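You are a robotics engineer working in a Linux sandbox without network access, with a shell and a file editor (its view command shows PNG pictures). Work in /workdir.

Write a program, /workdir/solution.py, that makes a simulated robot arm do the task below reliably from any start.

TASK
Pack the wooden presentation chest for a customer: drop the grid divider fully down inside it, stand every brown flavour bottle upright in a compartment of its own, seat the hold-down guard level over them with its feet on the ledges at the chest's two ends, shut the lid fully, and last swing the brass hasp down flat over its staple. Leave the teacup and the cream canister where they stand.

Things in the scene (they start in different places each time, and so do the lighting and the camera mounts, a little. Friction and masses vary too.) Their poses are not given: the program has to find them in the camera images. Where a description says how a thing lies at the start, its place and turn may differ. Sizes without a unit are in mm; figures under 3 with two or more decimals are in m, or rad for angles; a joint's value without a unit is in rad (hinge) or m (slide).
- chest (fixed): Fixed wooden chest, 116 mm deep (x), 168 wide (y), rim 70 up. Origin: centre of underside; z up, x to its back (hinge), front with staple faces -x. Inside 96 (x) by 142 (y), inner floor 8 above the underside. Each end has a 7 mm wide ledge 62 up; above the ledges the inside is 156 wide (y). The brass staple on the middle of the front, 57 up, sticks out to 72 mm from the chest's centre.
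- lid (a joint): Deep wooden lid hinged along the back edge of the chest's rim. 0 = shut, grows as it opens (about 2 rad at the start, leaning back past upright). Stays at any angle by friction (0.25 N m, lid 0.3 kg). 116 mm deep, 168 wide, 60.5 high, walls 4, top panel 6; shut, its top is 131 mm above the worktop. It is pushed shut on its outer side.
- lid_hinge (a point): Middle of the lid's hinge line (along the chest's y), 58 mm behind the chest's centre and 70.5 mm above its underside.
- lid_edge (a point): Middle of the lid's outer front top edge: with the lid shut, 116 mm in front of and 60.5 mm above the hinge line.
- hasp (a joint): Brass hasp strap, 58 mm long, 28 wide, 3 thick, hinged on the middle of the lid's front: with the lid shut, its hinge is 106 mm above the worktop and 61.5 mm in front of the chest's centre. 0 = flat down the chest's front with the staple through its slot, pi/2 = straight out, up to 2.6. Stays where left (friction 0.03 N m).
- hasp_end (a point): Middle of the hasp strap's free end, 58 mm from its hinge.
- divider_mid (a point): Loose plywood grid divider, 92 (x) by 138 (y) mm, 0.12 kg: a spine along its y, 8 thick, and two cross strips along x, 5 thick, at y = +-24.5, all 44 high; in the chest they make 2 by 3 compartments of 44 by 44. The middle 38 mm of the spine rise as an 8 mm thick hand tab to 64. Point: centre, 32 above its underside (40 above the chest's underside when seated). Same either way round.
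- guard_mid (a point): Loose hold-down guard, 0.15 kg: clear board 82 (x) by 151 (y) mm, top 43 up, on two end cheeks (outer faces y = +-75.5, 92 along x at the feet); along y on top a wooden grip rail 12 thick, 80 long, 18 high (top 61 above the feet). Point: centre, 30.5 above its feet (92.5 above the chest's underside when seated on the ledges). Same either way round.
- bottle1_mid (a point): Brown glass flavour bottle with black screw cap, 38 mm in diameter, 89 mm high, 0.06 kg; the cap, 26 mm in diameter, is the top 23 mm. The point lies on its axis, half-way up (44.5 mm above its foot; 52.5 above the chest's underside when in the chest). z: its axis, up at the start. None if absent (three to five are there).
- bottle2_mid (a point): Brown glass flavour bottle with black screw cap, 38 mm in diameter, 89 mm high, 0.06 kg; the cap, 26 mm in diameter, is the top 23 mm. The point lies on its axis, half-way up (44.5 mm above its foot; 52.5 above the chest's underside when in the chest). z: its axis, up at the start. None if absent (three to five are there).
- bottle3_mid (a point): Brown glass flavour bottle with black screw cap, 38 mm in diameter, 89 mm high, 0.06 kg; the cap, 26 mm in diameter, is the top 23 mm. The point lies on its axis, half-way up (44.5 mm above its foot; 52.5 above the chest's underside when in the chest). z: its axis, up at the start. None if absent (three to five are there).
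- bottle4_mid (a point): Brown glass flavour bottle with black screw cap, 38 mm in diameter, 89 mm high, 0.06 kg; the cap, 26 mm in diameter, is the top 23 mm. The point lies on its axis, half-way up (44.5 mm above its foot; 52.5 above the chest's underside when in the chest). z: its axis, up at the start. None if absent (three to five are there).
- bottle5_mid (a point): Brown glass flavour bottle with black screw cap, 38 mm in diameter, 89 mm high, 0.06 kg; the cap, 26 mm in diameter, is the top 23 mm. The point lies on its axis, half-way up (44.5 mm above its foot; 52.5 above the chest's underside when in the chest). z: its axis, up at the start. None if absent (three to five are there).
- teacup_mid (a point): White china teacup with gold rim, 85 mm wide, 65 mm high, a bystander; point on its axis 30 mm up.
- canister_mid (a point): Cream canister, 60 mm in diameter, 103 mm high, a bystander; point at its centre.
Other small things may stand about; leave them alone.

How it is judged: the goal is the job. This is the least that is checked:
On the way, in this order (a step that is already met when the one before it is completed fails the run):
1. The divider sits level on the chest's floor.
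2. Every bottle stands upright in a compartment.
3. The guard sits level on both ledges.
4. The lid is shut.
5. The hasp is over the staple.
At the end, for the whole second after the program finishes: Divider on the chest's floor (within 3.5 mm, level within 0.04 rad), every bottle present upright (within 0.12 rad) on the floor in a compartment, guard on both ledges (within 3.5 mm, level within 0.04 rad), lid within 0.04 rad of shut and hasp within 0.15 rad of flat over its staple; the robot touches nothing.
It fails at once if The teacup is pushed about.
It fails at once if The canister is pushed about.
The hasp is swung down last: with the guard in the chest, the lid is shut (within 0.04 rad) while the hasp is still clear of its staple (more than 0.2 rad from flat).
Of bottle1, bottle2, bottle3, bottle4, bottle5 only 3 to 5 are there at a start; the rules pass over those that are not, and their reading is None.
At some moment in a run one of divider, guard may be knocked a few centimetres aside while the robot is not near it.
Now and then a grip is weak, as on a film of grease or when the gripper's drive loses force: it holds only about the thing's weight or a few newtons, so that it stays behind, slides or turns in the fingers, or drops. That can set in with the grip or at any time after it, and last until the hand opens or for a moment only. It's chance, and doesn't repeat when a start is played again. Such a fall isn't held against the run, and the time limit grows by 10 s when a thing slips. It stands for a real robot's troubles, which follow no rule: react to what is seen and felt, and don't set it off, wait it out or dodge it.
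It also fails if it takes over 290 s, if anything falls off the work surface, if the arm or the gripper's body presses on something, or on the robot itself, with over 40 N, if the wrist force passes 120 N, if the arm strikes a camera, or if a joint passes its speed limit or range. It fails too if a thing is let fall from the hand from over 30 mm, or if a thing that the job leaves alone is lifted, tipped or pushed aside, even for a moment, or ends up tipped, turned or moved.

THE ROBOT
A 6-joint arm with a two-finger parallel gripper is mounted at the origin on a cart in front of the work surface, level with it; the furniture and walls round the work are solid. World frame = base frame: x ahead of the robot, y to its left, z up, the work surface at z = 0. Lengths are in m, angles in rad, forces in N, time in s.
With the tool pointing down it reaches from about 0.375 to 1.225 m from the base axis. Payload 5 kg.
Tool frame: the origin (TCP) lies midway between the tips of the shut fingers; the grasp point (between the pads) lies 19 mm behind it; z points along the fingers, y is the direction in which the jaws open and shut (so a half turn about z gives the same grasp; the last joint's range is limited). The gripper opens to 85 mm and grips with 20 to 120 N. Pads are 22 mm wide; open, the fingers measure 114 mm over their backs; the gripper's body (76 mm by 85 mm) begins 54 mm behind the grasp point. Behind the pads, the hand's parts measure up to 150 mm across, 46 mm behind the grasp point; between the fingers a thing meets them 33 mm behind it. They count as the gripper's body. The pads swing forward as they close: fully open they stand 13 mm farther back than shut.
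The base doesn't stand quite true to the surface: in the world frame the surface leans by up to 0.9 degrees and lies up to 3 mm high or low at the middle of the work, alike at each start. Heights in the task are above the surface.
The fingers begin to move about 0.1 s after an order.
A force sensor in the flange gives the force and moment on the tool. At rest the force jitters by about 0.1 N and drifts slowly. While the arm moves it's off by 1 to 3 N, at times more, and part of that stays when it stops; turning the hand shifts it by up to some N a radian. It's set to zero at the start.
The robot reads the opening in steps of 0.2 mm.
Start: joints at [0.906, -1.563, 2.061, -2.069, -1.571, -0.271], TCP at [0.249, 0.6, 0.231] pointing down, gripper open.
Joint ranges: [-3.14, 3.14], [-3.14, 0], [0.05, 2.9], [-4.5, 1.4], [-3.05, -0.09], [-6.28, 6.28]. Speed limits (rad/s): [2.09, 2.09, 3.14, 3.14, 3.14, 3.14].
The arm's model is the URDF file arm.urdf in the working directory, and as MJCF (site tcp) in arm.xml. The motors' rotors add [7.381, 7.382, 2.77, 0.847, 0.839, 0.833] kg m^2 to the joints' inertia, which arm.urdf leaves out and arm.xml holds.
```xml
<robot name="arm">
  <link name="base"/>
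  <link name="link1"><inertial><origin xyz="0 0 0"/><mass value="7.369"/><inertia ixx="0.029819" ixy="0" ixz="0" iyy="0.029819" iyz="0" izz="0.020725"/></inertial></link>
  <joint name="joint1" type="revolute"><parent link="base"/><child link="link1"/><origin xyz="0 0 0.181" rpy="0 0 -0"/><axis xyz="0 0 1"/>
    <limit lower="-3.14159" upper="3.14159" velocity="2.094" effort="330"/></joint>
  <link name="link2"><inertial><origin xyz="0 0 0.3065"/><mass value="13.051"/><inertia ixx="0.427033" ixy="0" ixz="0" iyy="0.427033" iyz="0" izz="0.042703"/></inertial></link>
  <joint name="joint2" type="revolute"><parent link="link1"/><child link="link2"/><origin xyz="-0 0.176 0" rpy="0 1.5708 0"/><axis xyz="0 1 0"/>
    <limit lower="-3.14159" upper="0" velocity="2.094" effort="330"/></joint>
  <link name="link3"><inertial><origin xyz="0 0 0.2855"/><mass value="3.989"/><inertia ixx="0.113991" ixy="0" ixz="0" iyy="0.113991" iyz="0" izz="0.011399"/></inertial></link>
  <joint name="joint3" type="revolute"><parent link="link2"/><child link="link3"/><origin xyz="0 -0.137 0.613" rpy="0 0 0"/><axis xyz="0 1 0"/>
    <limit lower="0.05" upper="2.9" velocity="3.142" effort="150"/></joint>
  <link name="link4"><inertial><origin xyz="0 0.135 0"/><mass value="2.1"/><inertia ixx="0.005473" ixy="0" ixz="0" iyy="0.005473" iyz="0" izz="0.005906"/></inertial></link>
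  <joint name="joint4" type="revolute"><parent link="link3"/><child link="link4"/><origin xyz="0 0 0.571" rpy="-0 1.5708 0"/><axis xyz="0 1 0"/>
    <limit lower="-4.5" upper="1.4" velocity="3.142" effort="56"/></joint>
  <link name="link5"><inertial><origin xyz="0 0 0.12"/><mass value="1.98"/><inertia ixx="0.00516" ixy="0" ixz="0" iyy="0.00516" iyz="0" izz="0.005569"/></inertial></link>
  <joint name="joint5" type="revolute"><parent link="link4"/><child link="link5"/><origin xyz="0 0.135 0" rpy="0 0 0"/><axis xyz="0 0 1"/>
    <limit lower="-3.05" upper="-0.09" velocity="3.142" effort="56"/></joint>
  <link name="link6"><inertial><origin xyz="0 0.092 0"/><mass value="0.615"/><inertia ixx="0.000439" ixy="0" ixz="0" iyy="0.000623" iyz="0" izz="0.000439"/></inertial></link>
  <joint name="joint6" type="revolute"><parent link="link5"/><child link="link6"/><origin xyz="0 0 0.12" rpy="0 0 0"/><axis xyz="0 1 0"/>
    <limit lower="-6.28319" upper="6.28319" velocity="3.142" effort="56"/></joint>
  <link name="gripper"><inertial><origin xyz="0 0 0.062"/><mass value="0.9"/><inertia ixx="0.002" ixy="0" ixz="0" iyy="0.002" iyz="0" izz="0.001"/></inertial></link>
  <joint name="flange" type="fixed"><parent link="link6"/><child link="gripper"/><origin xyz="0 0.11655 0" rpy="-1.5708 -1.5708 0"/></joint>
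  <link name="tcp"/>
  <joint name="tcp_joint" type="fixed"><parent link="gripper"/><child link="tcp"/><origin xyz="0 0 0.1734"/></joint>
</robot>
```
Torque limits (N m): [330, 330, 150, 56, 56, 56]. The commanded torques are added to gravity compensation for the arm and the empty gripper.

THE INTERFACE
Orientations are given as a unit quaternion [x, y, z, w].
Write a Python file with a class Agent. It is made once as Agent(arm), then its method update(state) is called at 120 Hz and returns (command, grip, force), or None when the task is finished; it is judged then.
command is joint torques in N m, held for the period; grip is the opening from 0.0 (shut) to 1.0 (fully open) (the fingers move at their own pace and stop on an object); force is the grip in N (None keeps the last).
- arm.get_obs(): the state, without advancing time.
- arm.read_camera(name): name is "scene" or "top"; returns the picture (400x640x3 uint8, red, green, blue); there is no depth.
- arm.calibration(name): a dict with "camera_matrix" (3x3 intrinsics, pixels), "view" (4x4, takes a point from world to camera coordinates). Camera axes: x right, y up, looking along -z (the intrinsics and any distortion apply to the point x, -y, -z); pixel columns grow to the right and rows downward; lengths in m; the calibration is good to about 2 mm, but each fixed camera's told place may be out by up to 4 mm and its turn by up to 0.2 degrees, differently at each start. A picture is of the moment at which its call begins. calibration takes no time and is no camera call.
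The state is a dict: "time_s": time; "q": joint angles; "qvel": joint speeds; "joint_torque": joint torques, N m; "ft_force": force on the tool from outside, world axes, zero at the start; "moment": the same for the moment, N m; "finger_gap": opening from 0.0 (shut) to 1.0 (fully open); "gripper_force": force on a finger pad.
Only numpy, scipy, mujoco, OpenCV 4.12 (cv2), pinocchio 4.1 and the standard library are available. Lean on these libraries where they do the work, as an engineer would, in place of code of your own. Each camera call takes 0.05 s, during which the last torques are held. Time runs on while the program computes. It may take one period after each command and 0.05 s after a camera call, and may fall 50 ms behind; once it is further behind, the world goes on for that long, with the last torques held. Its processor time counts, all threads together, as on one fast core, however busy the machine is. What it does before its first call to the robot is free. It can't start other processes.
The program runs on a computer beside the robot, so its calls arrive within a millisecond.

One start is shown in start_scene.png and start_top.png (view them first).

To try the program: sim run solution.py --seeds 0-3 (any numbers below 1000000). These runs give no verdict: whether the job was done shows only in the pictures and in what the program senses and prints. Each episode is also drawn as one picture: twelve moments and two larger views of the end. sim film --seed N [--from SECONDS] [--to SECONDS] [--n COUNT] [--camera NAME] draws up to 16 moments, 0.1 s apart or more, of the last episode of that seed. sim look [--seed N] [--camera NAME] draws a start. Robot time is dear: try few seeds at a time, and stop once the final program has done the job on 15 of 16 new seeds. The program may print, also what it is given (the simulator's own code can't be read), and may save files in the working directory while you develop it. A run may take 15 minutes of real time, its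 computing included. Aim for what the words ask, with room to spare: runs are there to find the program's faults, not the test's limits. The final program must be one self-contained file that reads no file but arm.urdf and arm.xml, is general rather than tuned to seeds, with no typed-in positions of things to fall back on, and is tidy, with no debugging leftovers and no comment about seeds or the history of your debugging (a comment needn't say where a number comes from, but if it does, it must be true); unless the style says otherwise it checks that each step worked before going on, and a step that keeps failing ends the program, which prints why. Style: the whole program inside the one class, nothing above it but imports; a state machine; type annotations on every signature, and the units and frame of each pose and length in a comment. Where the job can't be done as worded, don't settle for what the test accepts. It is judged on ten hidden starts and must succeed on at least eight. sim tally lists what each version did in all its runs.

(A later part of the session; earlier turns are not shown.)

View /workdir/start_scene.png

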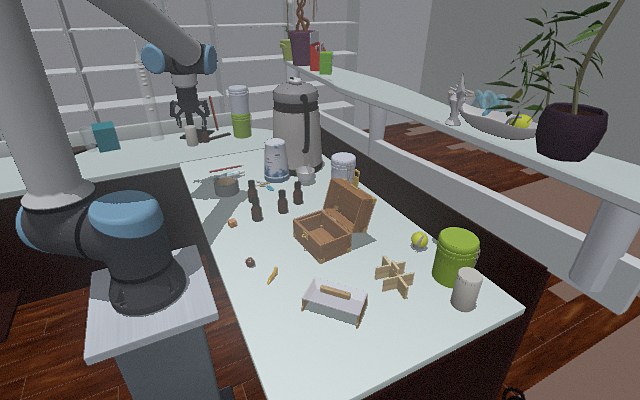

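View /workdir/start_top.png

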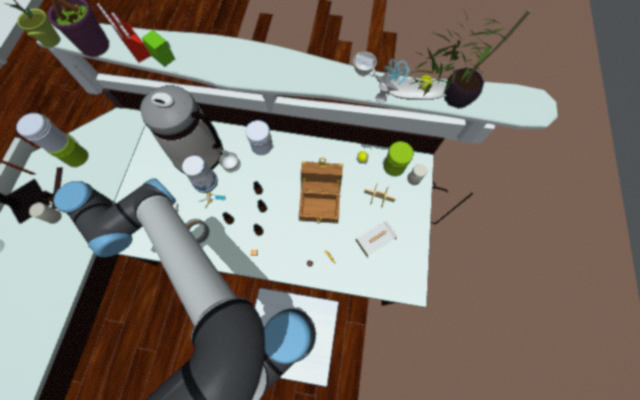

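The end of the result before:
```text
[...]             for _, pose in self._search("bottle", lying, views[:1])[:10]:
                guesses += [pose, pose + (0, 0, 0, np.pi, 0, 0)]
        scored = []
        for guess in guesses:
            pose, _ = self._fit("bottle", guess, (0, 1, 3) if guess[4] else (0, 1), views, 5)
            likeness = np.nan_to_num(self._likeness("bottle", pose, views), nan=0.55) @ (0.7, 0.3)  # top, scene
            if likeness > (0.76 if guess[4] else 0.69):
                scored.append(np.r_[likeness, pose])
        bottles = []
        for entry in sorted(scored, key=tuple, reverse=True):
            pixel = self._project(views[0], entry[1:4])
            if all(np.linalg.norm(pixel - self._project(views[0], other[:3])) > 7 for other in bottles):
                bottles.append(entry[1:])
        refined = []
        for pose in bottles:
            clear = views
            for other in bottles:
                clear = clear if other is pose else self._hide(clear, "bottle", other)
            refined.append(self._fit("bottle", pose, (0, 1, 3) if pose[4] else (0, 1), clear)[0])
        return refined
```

```bash
cd /workdir && wc -l solution.py && sed -n 1,420p solution.py
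```

```bash
cd /workdir && sed -n 420,820p solution.py
```

```bash
cd /workdir && sed -n 820,1300p solution.py
```

```text
1189 solution.py
from collections import Counter
from collections.abc import Generator, Sequence
from contextlib import suppress
from typing import Any

import cv2
import mujoco
import numpy as np
from scipy.interpolate import CubicSpline
from scipy.spatial.transform import Rotation


class Agent:
    """Packs the presentation chest: divider, bottles, guard, lid, hasp.

    A state machine: each `_state_*` method is a generator that yields once per control period and returns
    the name of the next state. A failed check raises RuntimeError; the machine then backs off and tries
    again, and gives up, saying why, when one state has failed too often.

    Units are m, rad, N and s unless a comment says otherwise. Frames:
      surface  the base frame, tilted and raised so that the worktop is z = 0 (measured by touching the chest)
      chest    origin in the middle of its underside, x to the hinge, z up
      hand     origin at the TCP, y along the jaws' travel, z back along the fingers (up when they point down)
    A pose is (x, y, z, yaw, pitch, roll) in the surface frame, a frame is the same as a 4x4 matrix.
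    The chest's pose has the lid's and the hasp's angles in place of pitch and roll. The poses of divider and
    guard refer to the middle of the underside, a bottle's to the middle of its axis. An offset added to a pose
    is in m and rad in the surface frame; the numbers given to `_in_chest` are in m and rad in the chest frame.
    """

    Step = Generator[None, None, Any]
    View = dict[str, Any]
    Faces = list[tuple[np.ndarray, int]]  # polygons in pixels, far to near, each with the label of its shade

    PERIOD = 1 / 120  # s
    BANDWIDTH = 35.0  # rad/s, of the joint servo
    JOINT_SPEED = 0.7 * np.array([2.09, 2.09, 3.14, 3.14, 3.14, 3.14])  # rad/s allowed
    STROKE = 0.085  # m, the gripper's full opening
    SQUEEZE = 60.0  # N
    PAD = 0.011  # m, half a pad's width (hand x)
    FINGER = 0.0145  # m, a finger's thickness (hand y)
    TRAVEL_HEIGHT = 0.27  # m above the surface, of the TCP: clears the open lid and its hasp
    BUMP = 20.0  # N, a change of force that stops a fast move
    MAX_FAILURES = 5  # of one state in a row
    MAX_REVIEWS = 30
    MIN_ROOM = 0.002  # m, between the hand and the things round a grasp

    # Heights in m, chest frame.
    FLOOR, LEDGE, RIM, LID_TOP = 0.008, 0.062, 0.070, 0.131
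    # Middles of the compartments, (x, y) in m, chest frame.
    COMPARTMENTS = ((0.026, 0.0), (-0.026, 0.0), (0.026, 0.0495), (-0.026, 0.0495), (0.026, -0.0495), (-0.026, -0.0495))
    BESIDE_HASP = -0.062  # m, chest y at which the hand pushes the lid
    LID_OPEN, LID_TIPPED = 1.87, 1.15  # rad: room to pack the chest; room to see and reach behind it

    # The loose things, all in m. Above the thing's underside: its origin, its top, and the TCP when it is gripped.
    # Then the thickness gripped, the jaws' opening on the way in, the radius it sweeps when turned, the height
    # of its seat (chest frame), and how far above the seat it must stop to count as caught on an edge.
    THINGS = {
        "divider": {"origin": 0.0, "top": 0.064, "grip": 0.036, "width": 0.008, "opening": 0.034, "radius": 0.075,
                    "seat": FLOOR, "caught": 0.04},
        "bottle": {"origin": 0.0445, "top": 0.089, "grip": 0.069, "width": 0.026, "opening": 0.044, "radius": 0.019,
                   "seat": FLOOR, "caught": 0.03},
        "guard": {"origin": 0.0, "top": 0.061, "grip": 0.046, "width": 0.012, "opening": 0.034, "radius": 0.089,
                  "seat": LEDGE, "caught": 0.004},
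    }
    GLASS = 0.038  # m, a bottle's diameter: a bottle that lies is gripped by its glass
    CARRY_SPEED = 0.14  # m/s, mean
    CARRY_HEIGHT = 0.127  # m above the surface, of a carried thing's underside: clears canister and packed bottles
    # Shapes: boxes (x0, x1, y0, y1, z0, z1, material) in mm in the part's own frame; the origins of lid and
    # hasp are their hinges. Material 3 is the guard's clear board.
    BOXES = {
        "chest": [(-48, 48, -71, 71, 0, 8, 0), (-58, -48, -84, 84, 0, 70, 0), (48, 58, -84, 84, 0, 70, 0),
                  (-48, 48, -78, -71, 0, 62, 0), (-48, 48, 71, 78, 0, 62, 0),
                  (-48, 48, -84, -78, 0, 70, 0), (-48, 48, 78, 84, 0, 70, 0)],
        "lid": [(-116, 0, -84, 84, 54.5, 60.5, 1), (-116, -112, -84, 84, 0, 54.5, 1), (-4, 0, -84, 84, 0, 54.5, 1),
                (-112, -4, -84, -80, 0, 54.5, 1), (-112, -4, 80, 84, 0, 54.5, 1)],
        "hasp": [(-1.5, 1.5, -14, 14, -36, 0, 2), (-1.5, 1.5, -14, -8, -54, -36, 2),
                 (-1.5, 1.5, 8, 14, -54, -36, 2), (-1.5, 1.5, -14, 14, -58, -54, 2)],
        "divider": [(-4, 4, -69, 69, 0, 44, 0), (-4, 4, -19, 19, 44, 64, 0),
                    (-46, -4, -27, -22, 0, 44, 0), (-46, -4, 22, 27, 0, 44, 0),
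                    (4, 46, -27, -22, 0, 44, 0), (4, 46, 22, 27, 0, 44, 0)],
        "guard": [(-6, 6, -40, 40, 43, 61, 0), (-41, 41, -75.5, 75.5, 40, 43, 3),
                  (-41, 41, -75.5, -71, 12, 40, 1), (-41, 41, 71, 75.5, 12, 40, 1),
                  (-46, 46, -75.5, -71, 0, 12, 1), (-46, 46, 71, 75.5, 0, 12, 1)],
    }
    # A bottle's glass and cap: (radius, height above its foot) in mm.
    BOTTLE_RINGS = (((19, 0), (19, 52), (16.5, 59), (11, 66)), ((13, 66), (13, 89)))
    LABELS = 13  # shades in a drawing: the background, then three face directions for each of four materials
    OPAQUE = np.r_[0, np.ones(9), np.zeros(3)]  # shades that leave out the clear board
    BLUR = {"top": 1.15, "scene": 0.45}  # pixels, each camera's softness
    AREA = np.array([[0.18, -0.6], [0.9, 0.6]])  # m, surface frame: corners of the area that is searched
    CELL = 0.003  # m, size of a pixel in a plan view of that area

    # ------------------------------------------------------------------ interface and state machine

    def __init__(self, arm: Any) -> None:
        cv2.setNumThreads(1)
        self.model = mujoco.MjModel.from_xml_path("arm.xml")
        self.model.opt.gravity[:] = 0  # the robot compensates for gravity itself
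        self.data = mujoco.MjData(self.model)
        self.arm = arm
        self.sensed = arm.get_obs()
        self.force = np.zeros(3)  # N, on the tool, base frame, smoothed

        self.surface = np.eye(4)  # the surface frame in the base frame
        self.joints = np.array(self.sensed["q"])  # rad, the servo's reference
        self.rates = np.zeros(6)  # rad/s
        self.accelerations = np.zeros(6)  # rad/s^2
        self.hand = self._pose(self._kinematics(self.joints)[0])  # the hand's reference pose
        self.home = self.hand.copy()  # the hand's pose at the start, where the arm hides none of the work
        self.coasting = False
        self.opening = self.STROKE  # m, ordered

        self.pixel_shift = {name: np.zeros(2) for name in self.BLUR}  # corrections of the calibrations
        self.pictures: dict[str, np.ndarray] = {}
        self.chest = np.zeros(6)  # pose
        self.job = "divider"  # the kind of thing being packed
        self.loose: list[np.ndarray] = []  # poses of the things of that kind outside the chest
        self.waiting: list[np.ndarray] = []  # those of them to fetch next
        self.looked_behind = False  # whether the lid has been tipped to look for things of that kind
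        self.upset = False  # whether a step has failed, so that a thing may have fallen
        self.doubted = np.zeros(6)  # the last pose from which a thing seemed to have moved
        self.reviews = 0
        self.bottles_seen = 0
        self.filled: list[int] = []  # indices of the compartments in use
        self.astray = False  # whether a thing that left for the chest may have fallen on or into it
        self.held = False
        self.held_gap = 0.0  # m, the opening when the thing was gripped
        self.trail: list[np.ndarray] = []  # the hand's poses since then
        self.machine = self._run()

    def update(self, state: dict[str, Any]) -> tuple[np.ndarray, float, float] | None:
        """One control period: returns joint torques (N m), the grip's opening (0 to 1) and its force (N)."""
        self.sensed = state
        self.force += 0.4 * (np.asarray(state["ft_force"]) - self.force)
        try:
            next(self.machine)
        except StopIteration:
            return None
        return self._torques(), self.opening / self.STROKE, self.SQUEEZE

    def _run(self) -> Step:
        # Each state's action, and the state to take up after it has failed.
        states = {
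            "survey": (self._state_survey, "survey"),
            "probe": (self._state_probe, "survey"),
            "review": (self._state_review, "review"),
            "pack": (self._state_pack, "review"),
            "relocate": (self._state_relocate, "review"),
            "stand_up": (self._state_stand_up, "review"),
            "sound": (self._state_sound, "review"),
            "tip_lid": (self._state_tip_lid, "review"),
            "open_lid": (self._state_open_lid, "review"),
            "shut_lid": (self._state_shut_lid, "shut_lid"),
            "hasp": (self._state_hasp, "hasp"),
        }
        failures: Counter[str] = Counter()
        state = "survey"
        while state != "done":
            action, retry = states[state]
            try:
                following = yield from action()
                failures[state] = 0
            except RuntimeError as trouble:
                print(f"{self.sensed['time_s']:.1f} s, {state}: {trouble}")
                failures[state] += 1
                self.upset = True
                yield from self._back_off()
                if failures[state] >= self.MAX_FAILURES:
                    print(f"Giving up: '{state}' failed {failures[state]} times running, last because {trouble}.")
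                    return
                following = retry
            state = following
        print(f"Chest packed with {len(self.filled)} bottles and fastened after {self.sensed['time_s']:.1f} s.")

    @staticmethod
    def _require(condition: bool, complaint: str) -> None:
        if not condition:
            raise RuntimeError(complaint)

    # ------------------------------------------------------------------ states

    def _state_survey(self) -> Step:
        """Finds the chest in the pictures."""
        views = yield from self._look()
        guesses = [np.array([0, 0, 0, yaw, self.LID_OPEN, 1.8]) for yaw in np.linspace(-0.6, 0.6, 9)]
        found = self._search("chest", guesses, views)
        self._require(bool(found) and found[0][0] > 0.5, "the chest is not to be seen")
        self.chest, _ = self._fit("chest", found[0][1], range(6), views, 14)
        return "probe"

    def _state_probe(self) -> Step:
        """Measures the chest and the lean of the worktop by touch, and corrects the cameras to match."""
        self.opening = 0.0
        rim, walls = [], []  # TCP positions at contact, in m, chest frame as seen
        to_chest = np.linalg.inv(self._chest_frame())
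        on_rim = ((-0.053, 0.062), (-0.053, -0.062), (0.030, -0.080), (0.030, 0.080))  # (x, y) in m, chest frame
        yield from self._travel(self._in_chest(*on_rim[0], self.RIM + 0.014))
        for x, y in on_rim:
            over = self._in_chest(x, y, self.RIM + 0.014)
            yield from self._move(over)
            self._require((yield from self._feel(self._in_chest(x, y, self.RIM - 0.012))), "the chest's rim is not there")
            rim.append(self._apply(to_chest, self._tcp()))
            yield from self._move(over)
        depth = np.mean(rim, axis=0)[2] - 0.016  # m, chest z at which the walls are touched from inside
        yield from self._move(self._in_chest(0.0, 0.042, self.RIM + 0.014))
        # Start (m, chest frame) and direction of each stroke: left end, front twice, right end.
        for x, y, dx, dy in ((0, 0.046, 0, 1), (-0.026, 0.042, -1, 0), (-0.026, -0.042, -1, 0), (0, -0.046, 0, -1)):
            yield from self._move(self._in_chest(x, y, depth))
            self._require((yield from self._feel(self._in_chest(x + 0.028 * dx, y + 0.028 * dy, depth))),
                          "the chest's wall is not there")
            walls.append(self._apply(to_chest, self._tcp()))
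            yield from self._move(self._in_chest(x, y, depth))
        yield from self._move(self._in_chest(-0.01, 0.0, self.RIM + 0.03))

        rim, (left, front_left, front_right, right) = np.array(rim), walls
        up = np.r_[-np.linalg.lstsq(np.c_[rim[:, :2], np.ones(4)], rim[:, 2])[0][:2], 1.0]
        up /= np.linalg.norm(up)
        back = np.cross(front_left - front_right, up)
        back /= np.linalg.norm(back)
        axes = np.c_[back, np.cross(up, back), up]
        origin = (back @ front_left + 0.048 - self.PAD,  # m along those axes; the front wall is 48 mm from the middle
                  axes[:, 1] @ (left + right) / 2,
                  up @ rim.mean(axis=0) - self.RIM)
        touched = np.eye(4)  # the true chest frame in the one seen
        touched[:3] = np.c_[axes, axes @ origin]
        error = self._pose(touched)
        self._require(np.abs(error[:3]).max() < 0.015 and np.abs(error[3:]).max() < 0.05, "touch and sight disagree")

        in_base = self.surface @ self._chest_frame() @ touched  # the chest frame in the base frame
        self.chest[2:4] = 0.0, self.chest[3] + error[3]
        self.surface = in_base @ np.linalg.inv(self._chest_frame())
        self.hand = self._pose(self._kinematics(self.joints)[0])
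        yield from self._pause()
        for _ in range(2):
            for name, view in zip(self.pictures, self._views()):
                seen, _ = self._fit("chest", self.chest, (0, 1), [view])
                self.pixel_shift[name] += self._project(view, seen[:3]) - self._project(view, self.chest[:3])
            self.chest, _ = self._fit("chest", self.chest, (4, 5), self._views())
        return "review"

    def _state_review(self) -> Step:
        """Looks for what is to be packed next and decides how to get at it."""
        self.reviews += 1
        self._require(self.reviews <= self.MAX_REVIEWS, f"packing the {self.job} makes no headway")
        views = yield from self._look()
        self._read_hinges(views)
        lid_open = self.chest[4] > self.LID_OPEN - 0.13
        self.loose = self._find(self.job, views)
        if self.job == "bottle":
            if len(self.filled) + len(self.loose) < self.bottles_seen and lid_open and self.astray:
                return "sound"
            self.bottles_seen = max(self.bottles_seen, len(self.filled) + len(self.loose))
            if lid_open and not self.loose and (self.looked_behind or len(self.filled) >= 5):
                self._require(len(self.filled) >= max(3, self.bottles_seen), "a bottle is missing")
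                self.job, self.looked_behind = "guard", False
                self.loose = self._find(self.job, views)

        self.loose.sort(key=self._distance_to_chest)
        open_chest = self._chest_points(np.r_[self.chest[:4], max(self.chest[4], self.LID_OPEN - 0.05), self.chest[5]])
        easy, awkward = [], []
        for pose in self.loose:
            plain = not self._lies(pose) and self._best_grasp(pose, open_chest)[1] > self.MIN_ROOM
            (easy if plain else awkward).append(pose)
        if easy and lid_open:
            self.waiting = easy
            return "pack"
        for pose in awkward:
            self.waiting = [pose]
            if self._lies(pose) and self._stand_up_plan(pose):
                return "stand_up"
            if self._best_grasp(pose, self._obstacles(pose), unusual=True)[1] > self.MIN_ROOM:
                return "relocate"
        if not lid_open:
            self.looked_behind |= bool(self.chest[4] < self.LID_TIPPED + 0.25)
            return "open_lid"
        self._require(not self.looked_behind, f"there is no room to grip the {self.job}" if awkward
                      else f"the {self.job} is not to be seen")
        return "tip_lid"

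    def _state_pack(self) -> Step:
        """Fetches the next waiting thing and seats it in the chest."""
        pose, thing = self.waiting.pop(0), self.THINGS[self.job]
        yield from self._pause()
        grasp, _ = self._best_grasp(pose, self._obstacles(pose))
        if self.job == "bottle":
            free = [index for index in range(len(self.COMPARTMENTS)) if index not in self.filled]
            self._require(bool(free), "no compartment is free")
            goal = self._in_chest(*self.COMPARTMENTS[free[0]], thing["seat"] + thing["grip"])
        else:
            goal = self._in_chest(0, 0, thing["seat"] + thing["grip"], np.pi / 2)
        yield from self._pick_up(pose, grasp)
        self.astray = True
        yield from self._seat(goal)
        self.astray = False
        if self.job == "guard":
            return "shut_lid"
        if self.job == "divider":
            self.job, self.looked_behind = "bottle", False
            return "review"
        self.filled.append(free[0])
        self.loose = [other for other in self.loose if other is not pose]
        if self.waiting:
            return "pack"
        return "review" if self.loose or self.looked_behind or len(self.filled) >= 5 else "tip_lid"

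    def _state_relocate(self) -> Step:
        """Moves an awkwardly placed thing to a clear spot; turns a lying bottle so that it can be stood up."""
        pose = self.waiting.pop(0)
        grasp, _ = self._best_grasp(pose, self._obstacles(pose), unusual=True)
        spot = self._clear_spot(pose)
        yield from self._pick_up(pose, grasp)
        turn = self._turn_to_front(np.r_[spot, pose[2:]]) if self._lies(pose) else 0.0
        offset = Rotation.from_euler("z", turn).apply(grasp[:3] - pose[:3])  # m, surface frame
        here, there = (np.array([self.hand[:2], spot]) - self.chest[:2]) @ self._chest_frame()[:2, 1]  # m, chest y
        if here * there < 0:
            for y in (here, there):
                yield from self._carry(np.r_[self._in_chest(self._front_lane(), y, self.hand[2])[:3], self.hand[3:]])
        yield from self._put_down(np.r_[spot + offset[:2], grasp[2], self.hand[3] + turn, self.hand[4:]])
        return "review"

    def _state_stand_up(self) -> Step:
        """Grips a lying bottle aslant and stands it up where it lay, by a half turn about the fingers."""
        pose = self.waiting.pop(0)
        grasp, upright = self._stand_up_plan(pose)
        yield from self._pick_up(pose, grasp)
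        upright = self._nearest(upright, self.hand)
        upright[3] -= np.copysign(np.pi, self.hand[3])
        upright[4] *= -1
        yield from self._put_down(upright)
        return "review"

    def _state_sound(self) -> Step:
        """Feels the free compartments for a bottle that was dropped."""
        self.astray = False
        top = self.FLOOR + self.THINGS["bottle"]["top"]  # m, chest z of a packed bottle's cap
        yield from self._travel(self._in_chest(0, 0, top + 0.05), 0.0)
        for index, (x, y) in enumerate(self.COMPARTMENTS):
            if index not in self.filled and len(self.filled) + len(self.loose) < self.bottles_seen:
                over = self._in_chest(x, y, top + 0.05)
                yield from self._move(over)
                if abs((yield from self._touch_top(top))) < 0.002:
                    self.filled.append(index)
                yield from self._move(over)
        return "review"

    def _state_tip_lid(self) -> Step:
        """Tips the lid forward: it can hide a bottle from both cameras and keep the hand from it."""
        yield from self._push_lid(self.LID_TIPPED)
        yield from self._move(self.hand + (0.01, 0, 0.03, 0, 0, 0))
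        return "review"

    def _state_open_lid(self) -> Step:
        """Pushes the tipped lid back by the lower edge of its front."""
        path = []
        for angle in np.linspace(self.chest[4] - 0.15, self.LID_OPEN, 8):
            edge = self._apply(self._lid_hinge(angle), (-0.116, 0, 0))  # m, chest frame
            path.append(self._in_chest(edge[0] - self.FINGER, self.BESIDE_HASP, edge[2] - 0.014, np.pi / 2))
        yield from self._travel(self._along(path[0], 0.03), 0.0)
        yield from self._move(path[0], 0.08, 6.0)
        yield from self._sweep(path, 1.6, 14.0)
        yield from self._move(path[-2])
        self.chest[4] = self.LID_OPEN
        return "review"

    def _state_shut_lid(self) -> Step:
        """Pushes the lid over, presses it down, and checks its height by touch."""
        self._read_hinges((yield from self._look()))
        yield from self._push_lid(0.1)
        self._require((yield from self._feel(self.hand - (0, 0, 0.025, 0, 0, 0), 0.015, 10.0)), "the lid was missed")
        proud = self._tcp()[2] - self.LID_TOP  # m
        yield from self._move(self.hand + (0, 0, 0.05, 0, 0, 0))
        self._require(abs(proud) < 0.002, f"the lid stays {1000 * proud:.1f} mm from shut")
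        self.chest[4] = 0.0
        return "hasp"

    def _state_hasp(self) -> Step:
        """Swings the hasp down with the shut fingertips, from beyond its widest angle, and presses it flat."""
        path = []
        for angle in np.linspace(2.75, 0.2, 18):
            lean = np.interp(angle, (0.3, 1.3), (0.17, 0.0))  # keeps the knuckles off the lid's front
            reach = 0.0015 + self.PAD * abs(np.cos(angle - lean))  # m, from the strap's middle plane to the TCP
            tip = self._apply(self._lid_hinge(0.0) @ self._hasp_hinge(angle), (-reach, 0, -0.032))  # m, chest frame
            path.append(self._in_chest(*tip, 0.0, -lean))
        yield from self._travel(self._along(path[0], 0.04), 0.0)
        yield from self._move(path[0], 0.08, 6.0)
        yield from self._sweep(path, 3.5, 12.0)
        back = self._chest_frame()[:3, 0]  # the chest's x in the surface frame
        touched = yield from self._feel(self.hand + np.r_[0.014 * back, 0, 0, 0], 0.01, 7.0)
        self._require(touched, "the hasp was missed")
        proud = -0.063 - self.PAD - (self._tcp() - self.chest[:3]) @ back  # m; flat, its face is at chest x = -63 mm
        yield from self._move(self.hand - np.r_[0.012 * back, 0, 0, 0])
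        yield from self._move(self.hand + (-0.005, 0, 0.1, 0, 0, 0))
        self._require(abs(proud) < 0.0025, f"the hasp stays {1000 * proud:.1f} mm from flat")
        self._read_hinges((yield from self._look()))
        self._require(self.chest[5] < 0.4, "the hasp is seen to stand out")
        return "done"

    # ------------------------------------------------------------------ handling

    def _pick_up(self, pose: np.ndarray, grasp: np.ndarray) -> Step:
        """Grips the thing at `pose` with the hand at `grasp`, and lifts it to a place from which it can pass the lid."""
        width, opening = self._jaws(pose)
        if self.job == "bottle":
            yield from self._travel(self._along(grasp, 0.12 if grasp[4] else 0.04), opening)
            yield from self._move(self._along(grasp, 0.04))
        else:
            yield from self._approach_fitting(pose, self._along(grasp, 0.1), opening)
        yield from self._move(grasp, 0.05, 6.0)
        yield from self._grip()
        self.trail = [self.hand.copy()]
        self._require(0.7 * width - 0.001 < self.held_gap < width + 0.003,
                      f"the fingers closed to {1000 * self.held_gap:.1f} mm, not on the {self.job}")
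        self.held = True

        slide, sidestep = self._ways_round_lid(pose)
        if slide.any():
            yield from self._carry(self.hand + (0, 0, 0.006, 0, 0, 0))
            yield from self._carry(self.hand + slide)
            self.trail = [self.trail[0] + slide]
        yield from self._carry(np.r_[self.hand[:2], self.CARRY_HEIGHT + grasp[2], self.hand[3:]])
```

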